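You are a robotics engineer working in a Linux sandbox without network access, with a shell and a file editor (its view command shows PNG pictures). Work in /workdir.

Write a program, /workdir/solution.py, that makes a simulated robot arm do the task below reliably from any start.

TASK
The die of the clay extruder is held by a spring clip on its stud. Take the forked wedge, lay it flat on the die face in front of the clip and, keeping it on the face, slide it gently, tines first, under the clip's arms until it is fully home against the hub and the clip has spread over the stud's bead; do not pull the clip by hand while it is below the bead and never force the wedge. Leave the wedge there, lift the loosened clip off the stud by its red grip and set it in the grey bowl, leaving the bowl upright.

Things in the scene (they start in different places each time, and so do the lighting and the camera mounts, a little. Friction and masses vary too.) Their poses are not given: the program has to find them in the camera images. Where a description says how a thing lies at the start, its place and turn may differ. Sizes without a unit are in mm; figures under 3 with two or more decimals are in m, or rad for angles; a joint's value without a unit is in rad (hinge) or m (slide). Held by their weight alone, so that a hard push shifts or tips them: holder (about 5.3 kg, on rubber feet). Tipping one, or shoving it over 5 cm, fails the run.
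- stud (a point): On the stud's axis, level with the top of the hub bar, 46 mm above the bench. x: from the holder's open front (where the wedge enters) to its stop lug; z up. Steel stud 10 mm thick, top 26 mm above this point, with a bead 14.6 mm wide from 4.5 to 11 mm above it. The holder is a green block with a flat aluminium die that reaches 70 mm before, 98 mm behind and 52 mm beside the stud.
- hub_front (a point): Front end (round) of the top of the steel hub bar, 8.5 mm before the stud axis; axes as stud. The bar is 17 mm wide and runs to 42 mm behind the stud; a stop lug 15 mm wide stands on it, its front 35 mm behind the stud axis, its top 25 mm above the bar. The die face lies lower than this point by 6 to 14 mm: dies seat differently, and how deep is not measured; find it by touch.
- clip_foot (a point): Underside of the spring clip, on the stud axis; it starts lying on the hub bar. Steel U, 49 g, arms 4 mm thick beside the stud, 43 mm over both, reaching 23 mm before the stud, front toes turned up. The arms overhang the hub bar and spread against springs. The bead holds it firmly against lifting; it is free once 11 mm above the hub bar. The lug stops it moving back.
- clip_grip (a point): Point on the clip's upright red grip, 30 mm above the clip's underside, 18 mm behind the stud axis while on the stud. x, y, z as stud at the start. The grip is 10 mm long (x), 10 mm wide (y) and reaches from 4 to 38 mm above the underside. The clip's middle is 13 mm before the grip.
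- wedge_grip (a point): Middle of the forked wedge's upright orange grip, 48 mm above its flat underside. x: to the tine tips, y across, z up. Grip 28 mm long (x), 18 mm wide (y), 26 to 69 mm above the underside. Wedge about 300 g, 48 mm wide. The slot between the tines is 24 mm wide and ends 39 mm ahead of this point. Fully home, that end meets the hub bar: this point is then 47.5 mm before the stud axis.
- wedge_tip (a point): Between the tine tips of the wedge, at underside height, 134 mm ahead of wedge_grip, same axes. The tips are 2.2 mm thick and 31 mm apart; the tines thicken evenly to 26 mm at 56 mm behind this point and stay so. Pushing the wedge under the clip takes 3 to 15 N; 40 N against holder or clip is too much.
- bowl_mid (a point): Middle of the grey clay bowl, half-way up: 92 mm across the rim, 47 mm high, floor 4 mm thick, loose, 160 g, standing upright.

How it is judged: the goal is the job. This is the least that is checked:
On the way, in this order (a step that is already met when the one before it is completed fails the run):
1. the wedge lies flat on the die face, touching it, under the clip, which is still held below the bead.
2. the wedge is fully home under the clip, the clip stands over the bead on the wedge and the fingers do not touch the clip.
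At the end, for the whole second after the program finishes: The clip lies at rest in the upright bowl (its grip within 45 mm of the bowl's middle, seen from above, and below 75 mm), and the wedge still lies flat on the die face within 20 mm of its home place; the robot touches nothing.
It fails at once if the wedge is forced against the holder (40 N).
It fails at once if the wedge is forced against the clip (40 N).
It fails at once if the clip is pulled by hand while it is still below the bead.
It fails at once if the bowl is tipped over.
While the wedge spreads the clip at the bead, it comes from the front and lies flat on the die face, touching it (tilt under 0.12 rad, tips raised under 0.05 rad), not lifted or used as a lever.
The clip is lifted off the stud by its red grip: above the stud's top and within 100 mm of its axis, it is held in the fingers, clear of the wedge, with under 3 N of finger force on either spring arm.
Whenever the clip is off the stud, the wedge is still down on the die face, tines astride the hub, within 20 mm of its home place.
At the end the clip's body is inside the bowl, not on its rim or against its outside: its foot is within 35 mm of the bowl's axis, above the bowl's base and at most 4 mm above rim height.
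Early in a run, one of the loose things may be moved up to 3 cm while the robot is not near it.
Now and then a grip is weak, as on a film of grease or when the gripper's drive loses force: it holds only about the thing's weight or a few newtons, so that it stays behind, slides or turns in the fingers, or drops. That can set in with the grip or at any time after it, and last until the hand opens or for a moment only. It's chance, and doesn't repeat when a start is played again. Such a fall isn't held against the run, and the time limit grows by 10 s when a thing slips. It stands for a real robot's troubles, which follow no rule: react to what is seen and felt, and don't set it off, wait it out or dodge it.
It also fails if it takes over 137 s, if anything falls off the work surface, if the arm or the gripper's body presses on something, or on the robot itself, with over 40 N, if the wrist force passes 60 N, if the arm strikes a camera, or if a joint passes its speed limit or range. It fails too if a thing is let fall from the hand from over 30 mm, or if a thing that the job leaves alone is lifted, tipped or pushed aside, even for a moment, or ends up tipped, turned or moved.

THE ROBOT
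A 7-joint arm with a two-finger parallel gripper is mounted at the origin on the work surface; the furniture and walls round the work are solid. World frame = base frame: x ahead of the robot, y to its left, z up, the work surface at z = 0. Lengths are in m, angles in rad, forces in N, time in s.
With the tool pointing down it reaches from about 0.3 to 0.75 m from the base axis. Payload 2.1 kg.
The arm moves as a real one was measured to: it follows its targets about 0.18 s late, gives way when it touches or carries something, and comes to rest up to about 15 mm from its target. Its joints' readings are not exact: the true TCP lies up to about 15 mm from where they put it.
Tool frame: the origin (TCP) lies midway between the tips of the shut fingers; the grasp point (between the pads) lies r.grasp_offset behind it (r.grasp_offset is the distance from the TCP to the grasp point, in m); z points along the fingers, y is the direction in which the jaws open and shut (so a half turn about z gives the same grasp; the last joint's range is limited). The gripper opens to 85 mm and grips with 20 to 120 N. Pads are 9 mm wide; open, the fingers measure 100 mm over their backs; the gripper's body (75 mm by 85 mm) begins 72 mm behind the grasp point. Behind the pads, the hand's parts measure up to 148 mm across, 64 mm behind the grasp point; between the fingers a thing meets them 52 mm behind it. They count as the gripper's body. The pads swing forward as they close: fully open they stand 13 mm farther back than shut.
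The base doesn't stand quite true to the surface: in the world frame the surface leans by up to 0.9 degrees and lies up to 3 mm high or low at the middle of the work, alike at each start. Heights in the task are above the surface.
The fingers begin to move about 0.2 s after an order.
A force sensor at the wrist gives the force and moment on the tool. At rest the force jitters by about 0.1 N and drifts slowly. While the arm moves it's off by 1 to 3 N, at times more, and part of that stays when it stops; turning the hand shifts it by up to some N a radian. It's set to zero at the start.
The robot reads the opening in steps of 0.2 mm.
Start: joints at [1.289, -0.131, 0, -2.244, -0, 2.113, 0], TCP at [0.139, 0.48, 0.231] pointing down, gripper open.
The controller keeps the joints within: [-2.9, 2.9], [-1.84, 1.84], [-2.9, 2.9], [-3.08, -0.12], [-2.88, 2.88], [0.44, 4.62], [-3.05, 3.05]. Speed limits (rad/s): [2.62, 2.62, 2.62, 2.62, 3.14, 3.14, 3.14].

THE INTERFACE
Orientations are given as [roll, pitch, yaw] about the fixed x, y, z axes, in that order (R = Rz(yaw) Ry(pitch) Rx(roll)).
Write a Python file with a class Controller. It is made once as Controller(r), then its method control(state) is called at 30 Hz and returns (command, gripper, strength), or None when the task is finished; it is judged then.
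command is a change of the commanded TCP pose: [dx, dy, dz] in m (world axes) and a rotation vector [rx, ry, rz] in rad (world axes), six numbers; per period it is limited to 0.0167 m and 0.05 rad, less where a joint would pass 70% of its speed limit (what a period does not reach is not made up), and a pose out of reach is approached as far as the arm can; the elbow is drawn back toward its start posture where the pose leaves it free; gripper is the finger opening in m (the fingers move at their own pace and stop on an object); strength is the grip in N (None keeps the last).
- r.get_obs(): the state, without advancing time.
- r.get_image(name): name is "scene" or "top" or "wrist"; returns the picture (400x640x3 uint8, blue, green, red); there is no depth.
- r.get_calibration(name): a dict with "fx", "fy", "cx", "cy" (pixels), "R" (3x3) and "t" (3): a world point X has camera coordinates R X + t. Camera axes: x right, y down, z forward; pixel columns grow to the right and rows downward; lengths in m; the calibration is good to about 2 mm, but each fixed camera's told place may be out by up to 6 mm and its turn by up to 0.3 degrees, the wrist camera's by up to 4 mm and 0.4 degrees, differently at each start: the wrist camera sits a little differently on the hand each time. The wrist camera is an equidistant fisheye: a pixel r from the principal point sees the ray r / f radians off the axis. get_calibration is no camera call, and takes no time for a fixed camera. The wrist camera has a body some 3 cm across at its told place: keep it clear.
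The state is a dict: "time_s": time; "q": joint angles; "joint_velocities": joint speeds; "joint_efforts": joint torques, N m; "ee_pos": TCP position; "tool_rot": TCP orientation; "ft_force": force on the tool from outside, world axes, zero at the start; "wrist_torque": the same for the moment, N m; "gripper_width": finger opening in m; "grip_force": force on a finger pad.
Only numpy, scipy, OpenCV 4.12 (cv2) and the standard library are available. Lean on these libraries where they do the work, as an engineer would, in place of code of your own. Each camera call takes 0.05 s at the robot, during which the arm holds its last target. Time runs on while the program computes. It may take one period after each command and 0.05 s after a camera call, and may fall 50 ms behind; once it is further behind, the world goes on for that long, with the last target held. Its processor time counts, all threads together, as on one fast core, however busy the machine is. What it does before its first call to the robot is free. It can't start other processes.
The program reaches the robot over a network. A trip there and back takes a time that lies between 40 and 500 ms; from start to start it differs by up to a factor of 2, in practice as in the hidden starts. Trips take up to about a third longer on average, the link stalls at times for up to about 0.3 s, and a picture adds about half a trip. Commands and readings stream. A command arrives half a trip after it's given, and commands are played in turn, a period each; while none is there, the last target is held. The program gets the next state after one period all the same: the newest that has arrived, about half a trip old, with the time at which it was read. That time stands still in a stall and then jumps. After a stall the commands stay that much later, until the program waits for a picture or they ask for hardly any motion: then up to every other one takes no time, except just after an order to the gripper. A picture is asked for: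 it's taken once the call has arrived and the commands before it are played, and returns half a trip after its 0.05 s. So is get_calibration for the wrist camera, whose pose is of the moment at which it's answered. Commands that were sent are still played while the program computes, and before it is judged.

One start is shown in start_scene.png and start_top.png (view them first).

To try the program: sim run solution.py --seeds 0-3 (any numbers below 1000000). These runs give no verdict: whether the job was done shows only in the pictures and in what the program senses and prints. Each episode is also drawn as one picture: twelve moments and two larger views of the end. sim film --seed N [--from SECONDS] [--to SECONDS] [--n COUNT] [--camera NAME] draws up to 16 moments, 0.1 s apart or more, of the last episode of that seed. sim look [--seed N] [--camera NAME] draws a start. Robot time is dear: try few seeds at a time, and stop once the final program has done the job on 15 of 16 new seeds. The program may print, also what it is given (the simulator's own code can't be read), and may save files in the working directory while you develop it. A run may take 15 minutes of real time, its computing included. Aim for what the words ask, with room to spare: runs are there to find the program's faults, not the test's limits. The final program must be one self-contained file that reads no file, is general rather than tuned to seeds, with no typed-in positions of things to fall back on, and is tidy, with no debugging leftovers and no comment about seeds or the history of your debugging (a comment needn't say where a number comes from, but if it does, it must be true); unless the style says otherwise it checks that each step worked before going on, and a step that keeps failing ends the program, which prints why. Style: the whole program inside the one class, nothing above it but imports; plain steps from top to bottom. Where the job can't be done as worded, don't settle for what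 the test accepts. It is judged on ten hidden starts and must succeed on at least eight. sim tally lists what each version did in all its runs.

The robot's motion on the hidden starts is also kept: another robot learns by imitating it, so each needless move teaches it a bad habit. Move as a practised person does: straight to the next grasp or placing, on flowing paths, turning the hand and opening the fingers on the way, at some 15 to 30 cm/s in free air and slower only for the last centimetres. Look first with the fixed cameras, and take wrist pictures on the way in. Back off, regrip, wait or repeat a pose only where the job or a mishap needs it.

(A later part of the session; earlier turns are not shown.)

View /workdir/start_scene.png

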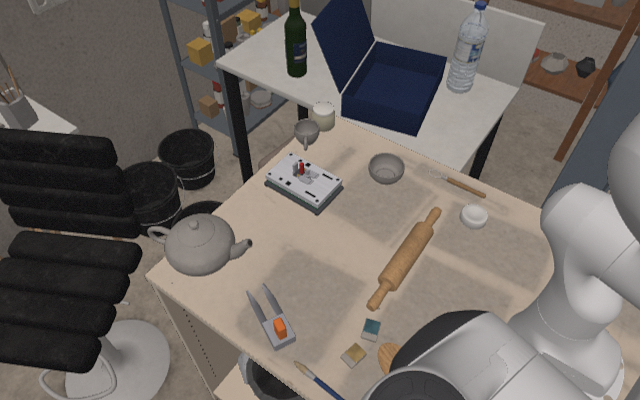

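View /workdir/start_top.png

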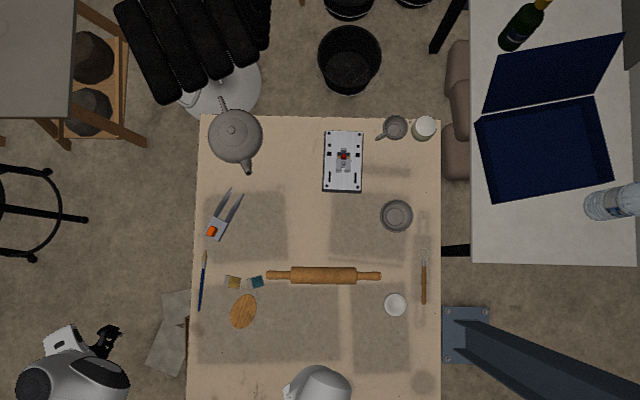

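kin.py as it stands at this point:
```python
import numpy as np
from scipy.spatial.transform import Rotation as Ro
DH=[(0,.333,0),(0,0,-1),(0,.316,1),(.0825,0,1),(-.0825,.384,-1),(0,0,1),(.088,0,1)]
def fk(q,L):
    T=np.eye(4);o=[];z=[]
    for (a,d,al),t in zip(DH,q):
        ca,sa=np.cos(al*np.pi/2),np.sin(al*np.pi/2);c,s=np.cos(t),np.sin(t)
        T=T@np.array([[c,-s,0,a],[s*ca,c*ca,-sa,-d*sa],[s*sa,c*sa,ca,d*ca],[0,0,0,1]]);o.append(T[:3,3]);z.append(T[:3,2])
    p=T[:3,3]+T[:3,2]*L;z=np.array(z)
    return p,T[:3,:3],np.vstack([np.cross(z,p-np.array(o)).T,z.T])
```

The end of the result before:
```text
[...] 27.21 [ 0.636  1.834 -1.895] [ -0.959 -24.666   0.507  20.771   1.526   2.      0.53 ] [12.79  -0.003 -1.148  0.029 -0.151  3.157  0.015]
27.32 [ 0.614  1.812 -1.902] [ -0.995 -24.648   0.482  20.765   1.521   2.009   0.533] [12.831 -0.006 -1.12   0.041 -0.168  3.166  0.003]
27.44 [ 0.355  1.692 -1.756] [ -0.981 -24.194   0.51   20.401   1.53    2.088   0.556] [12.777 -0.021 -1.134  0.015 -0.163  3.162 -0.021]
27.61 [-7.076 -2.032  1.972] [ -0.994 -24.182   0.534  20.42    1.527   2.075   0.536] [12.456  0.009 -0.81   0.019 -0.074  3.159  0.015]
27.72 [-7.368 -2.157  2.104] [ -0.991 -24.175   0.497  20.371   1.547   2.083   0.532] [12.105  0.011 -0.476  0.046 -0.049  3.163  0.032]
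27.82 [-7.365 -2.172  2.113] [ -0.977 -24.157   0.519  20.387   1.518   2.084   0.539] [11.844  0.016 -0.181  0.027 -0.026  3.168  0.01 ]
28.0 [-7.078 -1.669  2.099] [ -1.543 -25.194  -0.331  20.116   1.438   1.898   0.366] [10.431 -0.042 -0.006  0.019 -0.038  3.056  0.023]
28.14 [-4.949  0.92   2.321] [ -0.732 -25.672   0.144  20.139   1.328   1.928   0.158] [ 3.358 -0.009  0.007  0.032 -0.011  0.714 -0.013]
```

```bash
cd /workdir; cat > t4.py <<'E'
import pickle,numpy as np,cv2
from scipy.spatial.transform import Rotation as Ro
from scipy.optimize import least_squares
np.set_printoptions(precision=2,suppress=True,linewidth=200)
log,pics=pickle.load(open('d/p1.pk','rb'))
W=[p for p in pics if p[0]=='wrist']
def proj(c,X):
    P=X@c['R'].T+c['t'];r=np.hypot(P[...,0],P[...,1]);return P[...,:2]*(np.arctan2(r,P[...,2])/r*c['fx'])[...,None]+[c['cx'],c['cy']]
def ray(c,uv):
    d=(uv-[c['cx'],c['cy']])/c['fx'];a=np.linalg.norm(d,axis=-1,keepdims=True);return np.concatenate([d/a*np.sin(a),np.cos(a)],-1)@c['R']
un=lambda pts,x,y:(np.array(pts)+.5)/4-.5+[x,y]
cor=np.array([[98,-52,0],[-70,-52,0],[-70,52,0],[98,52,0]])*1e-3
outs=[]
for k,uv in((2,un([[93,110],[863,93],[838,526],[133,548]],200,120)),(3,un([[92,127],[722,81],[755,560],[162,522]],40,120))):
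    c=W[k][2]
    f=lambda x:(proj(c,Ro.from_rotvec(x[3:]).apply(cor)+x[:3])-uv).ravel()
    s=least_squares(f,[.54,.02,.04,0,0,-.3]);x=s.x;print(x*1e3,s.fun)
    xs,ys=np.meshgrid(np.arange(-80,110,.2),np.arange(-60,60,.2))
    m=proj(c,(np.stack([xs,ys,0*xs],-1)*1e-3)@Ro.from_rotvec(x[3:]).as_matrix().T+x[:3]).astype('f4')
    im=cv2.remap(W[k][1],m[...,0],m[...,1],cv2.INTER_CUBIC);outs.append(im)
    n,l,stt,ce=cv2.connectedComponentsWithStats((im[...,1]<125).astype('u1'))
    for a,b in zip(stt[1:],ce[1:]):
        if 300<a[4]<8000: print(b*.2-[80,60],a[2:4]*.2)
cv2.imwrite('m.png',np.vstack(outs))
# wedge
c=W[5][2];C=-c['R'].T@c['t']
z=lambda p:un(np.array(p)-[960,0],160,150)
def at(p,h):
    r=ray(c,z(p));return C+r*((h-C[2])/r[:,2])[:,None]
top=at([[1425,130],[1714,134],[1428,350]],.026);print(top*1e3,np.linalg.norm(top[1:]-top[0],axis=1)*1e3)
ex=top[0]-top[1];ex/=np.linalg.norm(ex);ey=np.cross([0,0,1],ex);o=(top[0]+top[2])/2-.039*ex;o[2]=0
L=lambda P:(P-o)@np.array([ex,ey,[0,0,1]]).T*1e3
print(L(top));print('bottom',L(at([[1028,113],[1180,100],[1425,102],[1700,107],[1045,264],[1180,253],[1425,258]],0)))
print('tip',L(at([[1030,120],[1030,135],[1047,270],[1047,288]],.0022)));print('shoulder',L(at([[1230,184],[1425,186],[1243,347]],.026)))
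print('grip',L(at([[1548,285],[1707,285],[1707,370],[1548,370]],.069)),L(at([[1548,210],[1690,210]],.026)))
E
python3 t4.py
```

View /workdir/m.png

```text
[ 536.53   19.93   38.22  -17.82  -20.17 -289.12] [-0.22 -0.41  0.02 -0.24 -0.47  0.37  0.68  0.3 ]
[ 89.87 -43.56] [8.8 8.6]
[-61.92 -42.98] [9.2 9. ]
[ 30.03 -40.32] [12.2 12.6]
[ 55.53 -40.29] [8.6 8.4]
[-35.75 -36.01] [30.8  6.6]
[-15.14 -11.83] [38.8 17.4]
[-20.42  21.93] [4.2 9.6]
[-35.53  37.08] [31.2  6.8]
[30.46 41.02] [13. 13.]
[90.38 44.  ] [9.4 9.2]
[-61.79  44.17] [9.  8.6]
[ 538.37   21.36   41.01   -5.09  -32.35 -293.53] [ 0.01 -0.62 -0.23  0.25  0.08 -0.16  0.19  0.51]
[-61.11 -43.36] [8.8 8.8]
[ 91.37 -43.16] [9.6 9. ]
[ 31.53 -40.1 ] [12.8 12.4]
[ 56.99 -40.1 ] [8.6 8.2]
[-34.6  -36.18] [30.8  6.6]
[ 10.2  -16.52] [26.4  1.4]
[-12.42  -5.12] [ 1.4 12.8]
[-0.59  6.67] [28.  27.4]
[-34.95  37.32] [30.8  6.6]
[31.13 41.28] [12.8 12.8]
[56.51 41.16] [9.2 8.8]
[90.96 44.27] [9.  9.2]
[-61.37  44.35] [8.8 8.6]
[[ 455.13 -199.85   26.  ]
 [ 409.78 -237.27   26.  ]
 [ 424.66 -162.42   26.  ]] [58.8  48.27]
[[ 38.84 -24.13  26.  ]
 [-19.95 -24.13  26.  ]
 [ 39.16  24.13  26.  ]]
bottom [[138.13 -21.94   0.  ]
 [ 98.9  -24.92   0.  ]
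 [ 41.68 -24.66   0.  ]
 [-19.86 -24.39   0.  ]
 [137.52  15.81   0.  ]
 [101.47  12.06   0.  ]
 [ 42.26  12.07   0.  ]]
tip [[136.71 -20.72   2.2 ]
 [137.05 -17.09   2.2 ]
 [136.14  16.57   2.2 ]
 [136.73  21.25   2.2 ]]
shoulder [[ 80.5  -12.24  26.  ]
 [ 39.01 -12.34  26.  ]
 [ 80.17  24.63  26.  ]]
grip [[ 13.14  -6.68  69.  ]
 [-14.49  -6.97  69.  ]
 [-15.32   9.18  69.  ]
 [ 13.01   9.39  69.  ]] [[ 13.65  -7.56  26.  ]
 [-15.68  -7.94  26.  ]]
```

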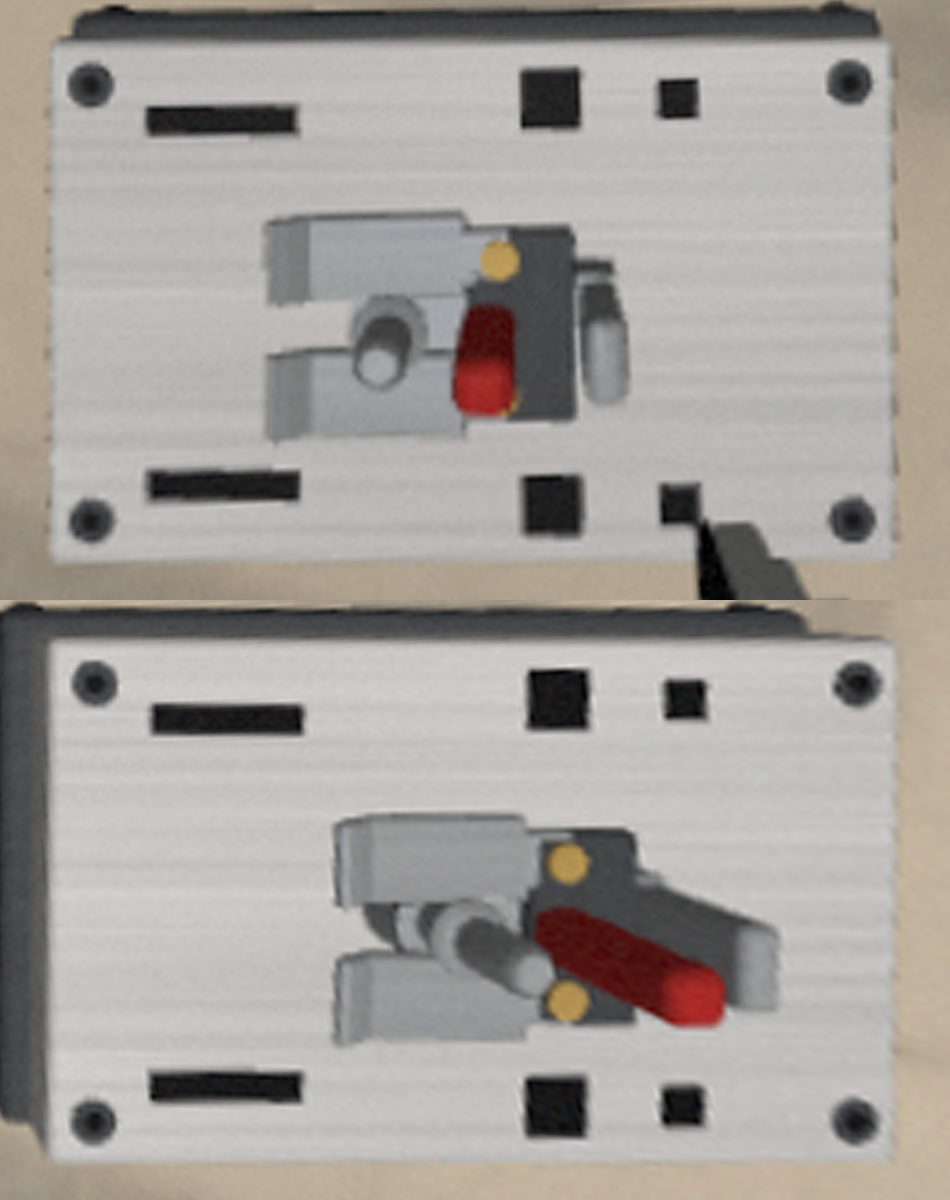

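```bash
cd /workdir; cat > t5.py <<'E'
import pickle,numpy as np,sys
from kin import *
np.set_printoptions(precision=3,suppress=True,linewidth=200)
log,pics=pickle.load(open('d/p1.pk','rb'))
seen={};[seen.setdefault(l[0]['time_s'],l) for l in log];L=list(seen.values())
t=np.array([l[0]['time_s'] for l in L]);q=np.array([l[0]['q'] for l in L]);v=np.array([l[0]['joint_velocities'] for l in L]);tau=np.array([l[0]['joint_efforts'] for l in L])
a=np.gradient(v,t,axis=0)
def frames(q):
    T=np.eye(4);o=[]
    for (a,d,al),t in zip(DH,q):
        ca,sa=np.cos(al*np.pi/2),np.sin(al*np.pi/2);c,s=np.cos(t),np.sin(t)
        T=T@np.array([[c,-s,0,a],[s*ca,c*ca,-sa,-d*sa],[s*sa,c*sa,ca,d*ca],[0,0,0,1]]);o.append(T[2].copy())
    return np.concatenate(o)
A=[];b=[]
for i in range(len(t)):
    for j in range(7):
        if abs(v[i,j])>.02:
            d=np.eye(7)[j]*1e-5;e=np.eye(7)[j]
            A.append(np.r_[(frames(q[i]+d)-frames(q[i]-d))/2e-5,e*np.sign(v[i,j]),e*v[i,j],e*a[i,j]]);b.append(tau[i,j])
A=np.array(A);x=np.linalg.lstsq(A,b,rcond=1e-5)[0];print(x[28:].reshape(3,7),np.std(A@x-b))
def K(q,kx=400):
    J=fk(q,.107)[2];return J.T@np.diag([kx]*3+[15]*3)@J+np.diag([40,30,50,25,35,25,10.])
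for p in pics:
    if p[0]!='wrist':continue
    st=p[3];i=max(k for k,l in enumerate(log) if l[0]['time_s']<st['time_s'] or k==0);l=log[i]
    e=np.r_[l[1]-st['ee_pos'],(Ro.from_quat(l[2])*Ro.from_euler('xyz',st['tool_rot']).inv()).as_rotvec()]
    J=fk(st['q'],.298)[2];k=np.searchsorted(t,st['time_s'])-1
    s=np.array([np.sign(v[:k+1,j][abs(v[:k+1,j])>.02][-1:].sum()) for j in range(7)])
    print(s,e*1e3,J@np.linalg.solve(K(st['q']),s*x[28:35])*1e3,sep='\n   ')
E
python3 t5.py
```

```text
[[ 1.008  1.047  0.668  1.296  0.953  0.332  0.544]
 [-1.896  0.131 -0.471 -0.037  0.02   0.258 -0.045]
 [ 1.178  1.231  0.759  0.403  0.13   0.039  0.033]] 0.2134467740052647
[0. 0. 0. 0. 0. 0. 0.]
   [ 0.008 -0.012  0.002 -0.012  0.021 -0.038]
   [0. 0. 0. 0. 0. 0.]
[-1.  1.  1.  1.  1.  1. -1.]
   [ 3.805  1.168  0.088 14.879  8.268 17.747]
   [ 8.272  1.164 -1.096 12.225 -0.934 13.35 ]
[-1.  1.  1. -1.  1.  1. -1.]
   [-1.406  1.026  1.05  17.072 -9.821 17.789]
   [-0.747  1.843 -5.195 19.898 -3.926 13.037]
[-1. -1.  1. -1. -1.  1.  1.]
   [ -4.358  -3.374   1.786  -9.255 -19.531 -10.072]
   [ -3.518  -4.804   1.038 -16.354 -17.594 -13.754]
[-1.  1.  1.  1.  1. -1. -1.]
   [ 2.532 -1.951  0.434 16.229  7.078 15.411]
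   [ 3.769 -2.471 -0.596 13.123  8.896 11.61 ]
[-1.  1.  1. -1.  1.  1. -1.]
   [  0.486   0.621  -0.588  11.547 -17.413  14.573]
   [ -0.539   1.539  -5.219  12.327 -10.388  11.755]
[-1. -1.  1. -1.  1. -1.  1.]
   [ -0.312   2.337   6.365  13.103  -0.735 -21.925]
   [ -5.692   5.833   1.916   9.273  -4.306 -26.059]
[-1. -1.  1.  1.  1. -1.  1.]
   [-3.673  2.674  2.424 13.464  0.284 -9.012]
   [  1.809   1.604   5.122   9.947  -0.448 -26.212]
```

```bash
cd /workdir; python3 - <<'E'
s=open('probe1.py').read()
s=s[:s.index('    def job')].replace('d/p1.pk','d/p2.pk')+'''    def mv2(s,p,R,T,wait):
        p0,R0=s.p,s.R; dr=(R*R0.inv()).as_rotvec(); n=int(T*30)
        for i in range(1,n+1):
            u=i/n;u=u**3*(10-15*u+6*u*u)
            yield p0+(np.array(p)-p0)*u, Ro.from_rotvec(dr*u)*R0
        for i in range(int(wait*30)): yield s.p,s.R
    def job(s):
        s.pic(('wrist','top'))
        rng=np.random.default_rng(0); s.w=.05
        for c,y in(([.44,.27,.13],1.3),([.52,.0,.16],1.85),([.44,-.12,.13],1.2)):
            yield from s.mv(c,y,2,1); s.pic()
            for k in range(11):
                yield from s.mv2(c+rng.uniform(-1,1,3)*[.04,.03,.02],Ro.from_rotvec(rng.uniform(-1,1,3)*[.05,.05,.12])*Ro.from_euler('xyz',[np.pi,0,y]),.9,1.0)
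            s.pic()
'''
open('probe2.py','w').write(s)
E
sim run probe2.py --seeds 1
cat > t6.py <<'E'
import pickle,numpy as np,sys
from kin import *
from scipy.optimize import least_squares
np.set_printoptions(precision=3,suppress=True,linewidth=200)
def frames(q):
    T=np.eye(4);o=[]
    for (a,d,al),t in zip(DH,q):
        ca,sa=np.cos(al*np.pi/2),np.sin(al*np.pi/2);c,s=np.cos(t),np.sin(t)
        T=T@np.array([[c,-s,0,a],[s*ca,c*ca,-sa,-d*sa],[s*sa,c*sa,ca,d*ca],[0,0,0,1]]);o.append(T[2].copy())
    return np.concatenate(o)
G=lambda q:np.array([(frames(q+d)-frames(q-d))/2e-5 for d in np.eye(7)*1e-5])
log,pics=pickle.load(open('d/p2.pk','rb'))
seen={};[seen.setdefault(l[0]['time_s'],l) for l in log];L=list(seen.values())
t=np.array([l[0]['time_s'] for l in L]);q=np.array([l[0]['q'] for l in L]);v=np.array([l[0]['joint_velocities'] for l in L]);tau=np.array([l[0]['joint_efforts'] for l in L])
a=np.gradient(v,t,axis=0);A=[];b=[]
for i in range(len(t)):
    g=G(q[i])
    for j in range(7):
        if abs(v[i,j])>.02:
            e=np.eye(7)[j];A.append(np.r_[g[j],e*np.sign(v[i,j]),e*v[i,j],e*a[i,j],e]);b.append(tau[i,j])
A=np.array(A);x=np.linalg.lstsq(A,b,rcond=1e-5)[0];print(x[28:].reshape(4,7),np.std(A@x-b))
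D=[]
for i in range(30,len(log)-1):
    l=log[i]
    if np.allclose(l[1],log[i-26][1],atol=1e-7) and not np.allclose(l[1],log[i-27][1],atol=1e-7):
        st=l[0];e=np.r_[l[1]-st['ee_pos'],(Ro.from_quat(l[2])*Ro.from_euler('xyz',st['tool_rot']).inv()).as_rotvec()]
        D.append((st['q'],e,st['joint_efforts']-G(st['q'])@x[:28]-x[-7:],fk(st['q'],.298)[2]))
print(len(D))
W=np.r_[1,1,1,.3,.3,.3]*1e3
def f(p):
    r=[]
    for q,e,tq,J in D:
        Jf=fk(q,p[9])[2];K=Jf.T@np.diag([p[0]]*3+[p[1]]*3)@Jf+np.diag(p[2:9]);r.append((J@np.linalg.solve(K,tq+p[10:])-e)*W)
    return np.ravel(r)
p0=np.r_[400,15,40,30,50,25,35,25,10,.107,np.zeros(7)];print(f(p0).reshape(-1,6).std(0),(np.array([d[1] for d in D])*W).std(0))
s=least_squares(f,p0,x_scale=np.abs(p0)+.1,loss='soft_l1');print(s.x,s.fun.reshape(-1,6).std(0))
pickle.dump(x,open('d/grav.pk','wb'))
E
python3 t6.py
```

```text
seed 1: ran (79.09 s, 0.06 s of it while the program computed)
  peaks (forces smoothed over 0.04 s; joint_speed as a share of its limit): {'wrist_N': 1.05, 'joint_speed': 0.31}
  printed:
    wrist 0.0 0.325 [-3.22318937e-06  4.37071383e-06  1.00409820e-05]
    top 0.6083 1.075 [3.53661802e-06 5.77569906e-06 1.47829415e-05]
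    wrist 4.075 4.6 [-0.00449737 -0.00446955  0.00116947]
    wrist 25.7833 26.2833 [-0.002861    0.00202338  0.00252058]
    wrist 29.5417 30.1417 [-0.00303406  0.00432871 -0.00026637]
    wrist 51.3333 51.8333 [-5.38137601e-03  4.73175375e-03 -2.89265028e-05]
    wrist 55.1083 55.6167 [ 0.00502763 -0.00267146 -0.00218704]
    wrist 76.8083 77.3 [ 0.00125776  0.00499762 -0.00358096]
seed 1 drawn, picture: /workdir/pics/film_4_1.png
1 run
[[  0.72    1.166   0.724   1.318   1.026   0.48    0.526]
 [ -1.726   0.193  -0.703  -0.606  -0.31   -0.155  -0.008]
 [  1.739   1.106   1.626   0.446   0.12    0.014   0.033]
 [ -0.04    1.479   0.08  -14.654   0.237 -21.462  -0.007]] 0.1780774781189946
36
[0.386 0.368 0.397 0.37  0.484 0.22 ] [4.211 3.225 1.901 3.919 3.505 5.393]
[441.535  14.857  21.932  28.48   28.092  22.342  35.845  25.93   10.12    0.106  -0.169  -0.447   0.016  -0.145   0.039  -0.039  -0.133] [0.479 0.265 0.322 0.333 0.307 0.225]
```

```bash
cd /workdir; for s in $(seq 24 79); do p=$(sim look --seed $s --camera top | awk '{print $2}'); mv $p looks/top_$s.png; done
cat > cal_looks.py <<'E'
# approximate calibrations for the free `sim look` pictures, from static features
import pickle,numpy as np,cv2
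log,pics=pickle.load(open('d/p1.pk','rb'));_,ref,c,_=pics[1]
sift=cv2.SIFT_create(contrastThreshold=.02);up=lambda im:cv2.resize(im,None,fx=2,fy=2,interpolation=cv2.INTER_CUBIC)
m=np.zeros((800,1280),'u1');m[200:800,370:900]=1
k0,d0=sift.detectAndCompute(up(ref),m);K=np.array([[c['fx'],0,c['cx']],[0,c['fy'],c['cy']],[0,0,1]]);C=-c['R'].T@c['t'];out={}
for s in range(80):
    im=cv2.imread(f'looks/top_{s}.png');k,d=sift.detectAndCompute(up(im),None)
    M=[a for a,b in cv2.BFMatcher().knnMatch(d0,d,2) if a.distance<.75*b.distance]
    a=np.array([k0[x.queryIdx].pt for x in M])/2-.25;b=np.array([k[x.trainIdx].pt for x in M])/2-.25
    r=np.c_[a,np.ones(len(a))]@np.linalg.inv(K).T@c['R'];X=C+r*((.02-C[2])/r[:,2])[:,None]
    H,i=cv2.estimateAffinePartial2D(a,b,ransacReprojThreshold=2.5);i=i.ravel()>0
    from scipy.optimize import least_squares
    from scipy.spatial.transform import Rotation as Ro
    def cam(x):
        R=Ro.from_rotvec(x[:3]).as_matrix()@c['R'];return R,-R@(C+x[3:])
    def f(x):
        R,t=cam(x);P=X[i]@R.T+t;return np.r_[(P[:,:2]/P[:,2:]*c['fx']+K[:2,2]-b[i]).ravel(),x[3:]/.02]
    R,t=cam(least_squares(f,np.zeros(6)).x);out[s]=(im,dict(c,R=R,t=t))
pickle.dump(out,open('d/looks.pk','wb'))
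E
python3 cal_looks.py
cat > t7.py <<'E'
import pickle,numpy as np,cv2
L=pickle.load(open('d/looks.pk','rb'))
xs,ys=np.meshgrid(np.arange(.8,.2,-.001),np.arange(.38,-.38,-.001),indexing='ij');ims=[]
for s,(im,c) in L.items():
    P=np.stack([xs,ys,0*xs+.03],-1)@c['R'].T+c['t']
    ims.append(cv2.remap(im,(P[...,0]/P[...,2]*c['fx']+c['cx']).astype('f4'),(P[...,1]/P[...,2]*c['fx']+c['cy']).astype('f4'),cv2.INTER_CUBIC).astype('f4'))
ims=np.array([i/np.median(i,axis=(0,1))*130 for i in ims]);med=np.median(ims,0);d=np.abs(ims-med).sum(-1);k=d.argmax(0)
ex=np.take_along_axis(ims,k[None,...,None],0)[0]
cv2.imwrite('m.png',np.hstack([ex,ims.min(0)]).clip(0,255))
for s in range(0,80,4):
    h=cv2.cvtColor(L[s][0],cv2.COLOR_BGR2HSV)[110:262,190:450].reshape(-1,3).astype(int);b=L[s][0][110:262,190:450].reshape(-1,3).astype(float)+8
    o=(b[:,2]/b[:,1]>1.55)&(b[:,1]/b[:,0]>1.4);r=(b[:,2]/b[:,1]>2)&(b[:,1]/b[:,0]<1.4)
    print(s,o.sum(),np.percentile(h[o],[10,50,90],axis=0).T.astype(int).tolist(),r.sum(),np.percentile((h[r]+[20,0,0])%[180,256,256],[10,50,90],axis=0).T.astype(int).tolist(),np.median(cv2.cvtColor(L[s][0],cv2.COLOR_BGR2HSV)[268:282,300:345].reshape(-1,3),0))
E
python3 t7.py
```

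View /workdir/m.png

```text
0 77 [[9, 12, 12], [219, 238, 255], [93, 204, 225]] 12 [[18, 20, 20], [190, 230, 254], [78, 122, 184]] [ 16. 154. 143.]
4 65 [[8, 14, 16], [214, 230, 255], [116, 189, 195]] 18 [[19, 21, 21], [195, 235, 255], [27, 108, 210]] [ 16. 148. 139.]
8 63 [[6, 14, 16], [215, 238, 255], [36, 197, 201]] 18 [[19, 21, 22], [174, 230, 255], [37, 116, 198]] [ 16. 153. 141.]
12 71 [[8, 14, 16], [198, 229, 255], [93, 185, 191]] 16 [[14, 20, 23], [184, 234, 247], [34, 136, 174]] [ 16. 152. 132.]
16 70 [[8, 13, 14], [216, 233, 255], [90, 202, 212]] 15 [[18, 20, 21], [179, 227, 249], [42, 130, 218]] [ 16. 145. 148.]
20 88 [[9, 12, 13], [206, 239, 255], [117, 171, 196]] 18 [[19, 20, 21], [173, 222, 255], [64, 90, 160]] [ 16. 152. 134.]
24 38 [[7, 14, 17], [187, 239, 255], [123, 179, 210]] 16 [[17, 20, 21], [173, 232, 251], [54, 126, 221]] [ 16. 146. 145.]
28 79 [[8, 12, 13], [197, 231, 255], [48, 179, 201]] 15 [[17, 20, 21], [179, 232, 250], [28, 126, 185]] [ 16. 153. 136.]
32 54 [[9, 14, 17], [209, 232, 254], [51, 176, 186]] 20 [[20, 20, 22], [201, 237, 255], [22, 103, 195]] [ 15. 155. 127.]
36 31 [[12, 13, 16], [206, 231, 241], [163, 188, 198]] 13 [[20, 21, 21], [167, 213, 220], [98, 164, 209]] [ 16. 138. 137.]
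40 64 [[10, 13, 15], [197, 211, 231], [106, 168, 175]] 15 [[20, 21, 21], [165, 213, 218], [55, 119, 182]] [ 15. 145. 123.]
44 76 [[9, 11, 12], [214, 244, 255], [88, 171, 183]] 12 [[19, 20, 21], [187, 243, 255], [44, 113, 149]] [ 15. 154. 123.]
48 68 [[6, 14, 16], [221, 235, 255], [75, 210, 216]] 13 [[17, 20, 21], [171, 233, 253], [32, 104, 209]] [ 16. 145. 154.]
52 75 [[9, 11, 12], [223, 243, 255], [93, 199, 208]] 13 [[20, 20, 21], [153, 232, 255], [80, 100, 171]] [ 16. 154. 141.]
56 62 [[10, 11, 12], [215, 240, 255], [105, 163, 170]] 15 [[19, 20, 21], [164, 237, 255], [45, 87, 146]] [ 16. 153. 123.]
60 84 [[8, 11, 13], [196, 232, 249], [79, 180, 189]] 14 [[20, 21, 21], [185, 213, 224], [85, 162, 195]] [ 16. 142. 134.]
64 66 [[7, 14, 16], [207, 226, 255], [101, 195, 200]] 9 [[17, 20, 21], [176, 235, 243], [35, 170, 204]] [ 16. 151. 143.]
68 64 [[9, 10, 11], [211, 221, 230], [107, 182, 189]] 11 [[21, 21, 22], [183, 202, 211], [76, 139, 165]] [ 16. 143. 140.]
72 73 [[8, 10, 11], [186, 210, 226], [52, 159, 176]] 9 [[21, 21, 21], [195, 211, 214], [132, 147, 169]] [ 16. 144. 131.]
76 73 [[8, 12, 13], [222, 241, 255], [91, 181, 191]] 13 [[18, 20, 21], [189, 234, 255], [40, 91, 116]] [ 16.  109.5 118. ]
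[ WARN:0@4.348] global loadsave.cpp:1063 imwrite_ Unsupported depth image for selected encoder is fallbacked to CV_8U.
```

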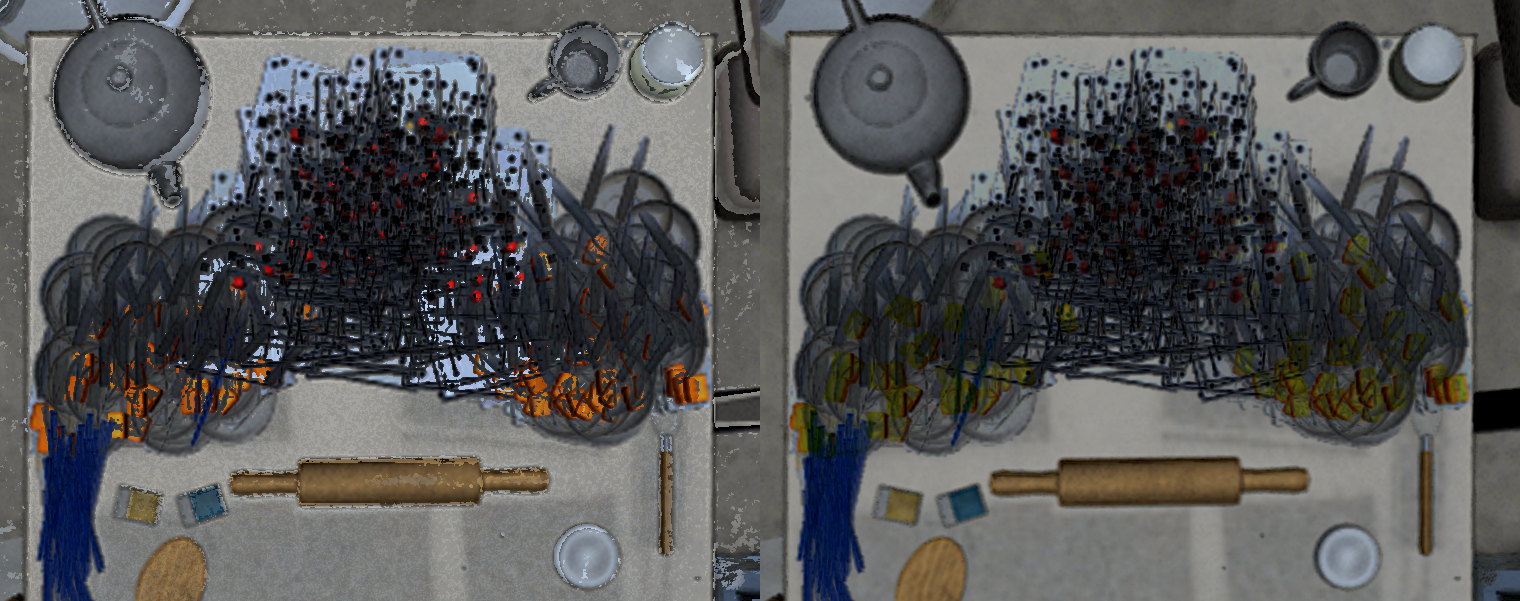

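```bash
cd /workdir; cat > vis.py <<'E'
import itertools

import cv2
import numpy as np
from scipy.optimize import least_squares
from scipy.spatial import ConvexHull
from scipy.spatial.transform import Rotation


class V:
    def __init__(self):
        self.build_models()

    # ------------------------------------------------------------------ geometry

    @staticmethod
    def pose(position=(0, 0, 0), rotvec=(0, 0, 0)):
        matrix = np.eye(4)
        matrix[:3, :3] = Rotation.from_rotvec(rotvec).as_matrix()
        matrix[:3, 3] = position
        return matrix

    @staticmethod
    def apply(pose, points):
        return np.asarray(points) @ pose[:3, :3].T + pose[:3, 3]

    @staticmethod
    def difference(a, b):
        """The shift and the rotation vector, in world axes, that take pose b to pose a."""
        return np.r_[a[:3, 3] - b[:3, 3], Rotation.from_matrix(a[:3, :3] @ b[:3, :3].T).as_rotvec()]

    def shifted(self, pose, change):
        return self.pose(pose[:3, 3] + change[:3], change[3:]) @ self.pose(
            rotvec=Rotation.from_matrix(pose[:3, :3]).as_rotvec())

    @staticmethod
    def heading(pose):
        return np.arctan2(pose[1, 0], pose[0, 0])

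    # ------------------------------------------------------------------ models of the things (sizes in mm)

    @staticmethod
    def box(x, y, z):
        return np.array(list(itertools.product(x, y, z)), float)

    @staticmethod
    def model(lines, solids=(), spacing=2.5):
        """Points and directions along polylines, and the face planes of the convex solids that can hide them."""
        points, directions = [], []
        for line in lines:
            line = np.array(line, float)
            for a, b in zip(line[:-1], line[1:]):
                length = np.linalg.norm(b - a)
                count = max(1, round(length / spacing))
                points += [a + (b - a) * (i + 0.5) / count for i in range(count)]
                directions += [(b - a) / length] * count
        return np.array(points) / 1000, np.array(directions), [ConvexHull(s / 1000).equations for s in solids]

    @staticmethod
    def rectangle(x, y, length, width, z=0):
        return [(x + i * length / 2, y + j * width / 2, z) for i, j in ((1, 1), (1, -1), (-1, -1), (-1, 1), (1, 1))]

    @staticmethod
    def circle(x, y, radius, z=0, sides=12):
        return [(x + radius * np.cos(a), y + radius * np.sin(a), z) for a in np.linspace(0, 2 * np.pi, sides + 1)]

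    def build_models(self):
        # Die: origin on its face, on the stud's axis. Its outline and its dark screws and openings.
        lines = [self.rectangle(14, 0, 168, 104)]
        for s in (1, -1):
            lines += [self.circle(90, 44 * s, 4.5), self.circle(-62, 44 * s, 4.5), self.rectangle(30, 40.5 * s, 12, 12),
                      self.rectangle(56, 40.5 * s, 8, 8), self.rectangle(-36, 36.5 * s, 30, 6)]
        self.die_model = self.model(lines)
        # Wedge: origin on its underside, below the grip.
        lines = [self.rectangle(9.5, 0, 59, 48, 26), self.rectangle(0, 0, 27, 17, 68.5), [(-20, 24, 0), (-20, -24, 0)]]
        solids = [self.box((-20, 39), (-24, 24), (0, 26)), self.box((-13.5, 13.5), (-8.5, 8.5), (26, 68.5))]
        for s in (1, -1):
            outer = [(39, 24 * s, 26), (78, 24 * s, 26), (134, 20.5 * s, 2.2), (134, 15.5 * s, 2.2), (78, 12 * s, 26), (39, 12 * s, 26)]
            under = [(-20, 24 * s, 0), (98, 24 * s, 0), (134, 20.5 * s, 0), (134, 15.5 * s, 0), (98, 12 * s, 0), (39, 12 * s, 0)]
            lines += [outer[:2], outer[2:], under, [(-14, 8 * s, 26), (-14, 8 * s, 66)], [(14, 8 * s, 26), (14, 8 * s, 66)]]
            solids.append(np.array(outer + under[1:] + [(39, 24 * s, 0)], float))
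        self.wedge_model = self.model(lines, solids)
        # Bowl: origin under its middle.
        self.bowl_model = self.model([self.circle(0, 0, 46, 47, 48)], spacing=3)

    def hand_solids(self, width):
        """The fingers and their linkage, in the tool frame."""
        half = 500 * width
        return [self.box((-6, 6), (half, half + 9), (-45, 0)), self.box((-6, 6), (-half, -half - 9), (-45, 0)),
                self.box((-16, 16), (-45 - half, 45 + half), (-120, -42))]

    # ------------------------------------------------------------------ pictures

    @staticmethod
    def make_view(image, lens, camera, fisheye, blockers=()):
        smooth = cv2.GaussianBlur(np.sqrt(image.astype(np.float32) + 4), (0, 0), 0.7)
        return dict(hsv=cv2.cvtColor(image, cv2.COLOR_BGR2HSV), smooth=smooth, camera=camera, fisheye=fisheye,
                    focal=np.array([lens["fx"], lens["fy"]]), centre=np.array([lens["cx"], lens["cy"]]), blockers=list(blockers))

    @staticmethod
    def project(view, points):
        local = (points - view["camera"][:3, 3]) @ view["camera"][:3, :3]
        radius = np.hypot(local[..., 0], local[..., 1]) + 1e-12
        scale = np.arctan2(radius, local[..., 2]) / radius if view["fisheye"] else 1 / local[..., 2]
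        return local[..., :2] * scale[..., None] * view["focal"] + view["centre"]

    @staticmethod
    def at_height(view, pixel, height):
        """Where the ray through a pixel meets a level plane."""
        offset = (pixel - view["centre"]) / view["focal"]
        angle = np.linalg.norm(offset) + 1e-12
        ray = view["camera"][:3, :3] @ np.r_[offset, angle / np.tan(angle) if view["fisheye"] else 1]
        eye = view["camera"][:3, 3]
        return eye + ray * (height - eye[2]) / ray[2]

    @staticmethod
    def sample(image, pixels):
        flat = pixels.reshape(len(pixels), -1, 2).astype(np.float32)
        values = cv2.remap(image, flat, None, cv2.INTER_LINEAR, borderMode=cv2.BORDER_REPLICATE)
        return values.reshape(pixels.shape[:-1] + image.shape[2:])

    def placed(self, pose, solids):
        return [planes @ np.linalg.inv(pose) for planes in solids]

    def visible(self, view, model, pose):
        """The model's edge points, and their directions, that no solid hides from the camera."""
        points, directions, solids = model
        world = self.apply(pose, points)
        rays = view["camera"][:3, 3] - world
        pixels = self.project(view, world)
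        seen = np.all((pixels > 2) & (pixels < np.array(view["hsv"].shape[1::-1]) - 3), axis=1)
        for planes in self.placed(pose, solids) + view["blockers"]:
            slope = rays @ planes[:, :3].T + 1e-12
            crossing = -(world @ planes[:, :3].T + planes[:, 3] + 0.0003) / slope
            seen &= np.where(slope < 0, crossing, 0).max(1).clip(0) > np.where(slope > 0, crossing, 1).min(1)
        return points[seen], directions[seen]

    def outline(self, view, points, directions, pose):
        """The pixels of edge points, and the edges' normals in the picture."""
        pixels = self.project(view, self.apply(pose, points))
        along = self.project(view, self.apply(pose, points + 1e-4 * directions)) - pixels
        return pixels, along[:, ::-1] * [-1, 1] / (np.linalg.norm(along, axis=1, keepdims=True) + 1e-12)

    def contrast(self, view, pixels, normals, gap=0.75):
        step = self.sample(view["smooth"], pixels + gap * normals) - self.sample(view["smooth"], pixels - gap * normals)
        return np.linalg.norm(step, axis=-1)

    def search(self, view, model, guesses, reach):
        """Of the guessed poses, each shifted by up to `reach` pixels, the one whose edges lie on the most contrast."""
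        shifts = np.array(list(itertools.product(np.arange(-reach, reach + 0.1, 1.5), repeat=2)))
        best = (-1, None, None)
        for pose in guesses:
            points, directions = (a[::3] for a in self.visible(view, model, pose))
            if len(points) < 8:
                continue
            pixels, normals = self.outline(view, points, directions, pose)
            scores = np.minimum(self.contrast(view, pixels + shifts[:, None], normals, 1.2), 2).mean(1)
            if scores.max() > best[0]:
                best = (scores.max(), pose, shifts[scores.argmax()])
        score, pose, shift = best
        if pose is None:
            return 0, guesses[0]
        middle = self.apply(pose, model[0].mean(0))
        moved = self.at_height(view, self.project(view, middle) + shift, middle[2])
        return score, self.pose(moved - middle) @ pose

    def fit(self, view, model, guess, spread, reaches=(4, 3, 2, 1.5)):
        """Pull a model onto the picture's edges. Returns its pose and the share of its edges that were found.

        `spread` says how far the pose is expected to lie from the guess, along and about the thing's own axes.
        """
        change, found = np.zeros(6), 0
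        posed = lambda x: guess @ self.pose(x[:3] * spread[:3], x[3:] * spread[3:])
        for reach in reaches:
            points, directions = self.visible(view, model, posed(change))
            if len(points) < 12:
                return guess, 0
            pixels, normals = self.outline(view, points, directions, posed(change))
            steps = np.arange(-reach, reach + 0.01, 0.125)
            strength = self.contrast(view, pixels[:, None] + steps[:, None] * normals[:, None], normals[:, None])
            peak = (strength * np.exp(-0.3 * (steps / reach) ** 2)).argmax(1)
            weight = np.clip(strength[np.arange(len(peak)), peak] - 0.25, 0, 1) * (peak > 0) * (peak < len(steps) - 1)
            edges = pixels + steps[peak, None] * normals

            def misses(x):
                return ((self.project(view, self.apply(posed(x), points)) - edges) * normals).sum(1)

            change = least_squares(lambda x: np.r_[weight * misses(x), x], change, loss="soft_l1",
                                   f_scale=reach / 4, max_nfev=4).x
            found = np.mean((weight > 0.1) & (np.abs(misses(change)) < 1))
        return posed(change), found

    def blobs(self, view, colour, height, near, within):
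        """Middles of the red or orange patches, placed at a height, that lie near a point; the largest first."""
        hue, saturation, value = np.moveaxis(view["hsv"].astype(int), 2, 0)
        if colour == "red":
            mask = ((hue + 8) % 180 <= 11) & (saturation > 150) & (value > 50)
        else:
            mask = (hue >= 6) & (hue <= 19) & (saturation > np.where(hue < 14, 150, 185)) & (value > 50)
        _, _, stats, middles = cv2.connectedComponentsWithStats(mask.astype(np.uint8))
        order = [i for i in np.argsort(-stats[:, 4]) if i and stats[i, 4] >= 3]
        points = [self.at_height(view, middles[i], height) for i in order[:40]]
        return [p for p in points if np.linalg.norm(p[:2] - near[:2]) < within]
E
cat > t8.py <<'E'
import pickle,time,sys
from vis import *
np.set_printoptions(precision=1,suppress=True,linewidth=200)
v=V()
def cam(c):
    T=np.eye(4);T[:3,:3]=c['R'];T[:3,3]=c['t'];return np.linalg.inv(T)
def draw(im,view,items,z=4,size=(150,240)):
    o=cv2.resize(im,None,fx=z,fy=z,interpolation=cv2.INTER_CUBIC);al=[]
    for m,T in items:
        uv=v.project(view,v.apply(T,v.visible(view,m,T)[0]));al.append(uv)
        for u in uv: cv2.circle(o,tuple(np.round((u+.5)*z-.5).astype(int)),1,(0,255,0),-1)
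    c=np.vstack(al);c=(c.min(0)+c.max(0))/2;x=int(np.clip(c[0]-size[1]/2,0,640-size[1]));y=int(np.clip(c[1]-size[0]/2,0,400-size[0]))
    return o[y*z:(y+size[0])*z,x*z:(x+size[1])*z]
def sh(T): return np.r_[T[:3,3],Rotation.from_matrix(T[:3,:3]).as_euler('xyz')]*1e3
if __name__=='__main__':
  log,pics=pickle.load(open('d/p1.pk','rb'));W=[p for p in pics if p[0]=='wrist'];out=[]
  for k,what in((1,'d'),(2,'d'),(3,'d'),(4,'w'),(5,'w'),(6,'w')):
    _,im,c,st=W[k];t0=time.time();view=v.make_view(im,c,cam(c),True)
    if what=='d':
        p=v.blobs(view,'red',.07,np.array([.55,0]),.08)[0];m=v.die_model
        G=[v.pose([*p[:2],.036],[0,0,a])@v.pose([-.018,0,0]) for a in -.29+np.arange(-.15,.16,.03)]
    else:
        p=v.blobs(view,'orange',.055,np.array([.4,-.2]),.08)[0];m=v.wedge_model
        G=[v.pose([*p[:2],0],[0,0,a]) for a in .725+np.arange(-.3,.31,.03)]
    s,T=v.search(view,m,G,7.5);t1=time.time();T,f=v.fit(view,m,T,np.array([.01,.01,.01,.03,.03,.05]));print(sh(T),s,f,t1-t0,time.time()-t1)
    out.append(draw(im,view,[(m,T)]))
  cv2.imwrite('m.png',np.vstack([np.hstack(out[i:i+2]) for i in(0,2,4)]))
E
python3 t8.py
```

View /workdir/m.png

```text
[ 538.2   17.8   37.1  -14.5  -25.2 -295.4] 1.8330473 1.0 0.018053770065307617 0.01585984230041504
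[ 536.7   20.2   37.5   -8.7  -24.7 -292.3] 1.7862991 0.9896373056994818 0.013586044311523438 0.014280557632446289
[ 538.2   21.3   42.7   -9.4  -24.4 -291.5] 1.3974539 0.9533678756476683 0.012101411819458008 0.014981508255004883
[ 411.7 -207.3   -1.6  -25.6  -35.2  683.4] 1.5800095 0.8031088082901554 0.02604842185974121 0.0165402889251709
[ 411.  -207.1    4.3  -11.5  -12.   685.2] 1.5393867 0.782258064516129 0.02606797218322754 0.01607489585876465
[ 415.2 -204.5   -0.8  -10.1  -11.5  685.8] 1.6549954 0.8316062176165803 0.026212692260742188 0.016175270080566406
```

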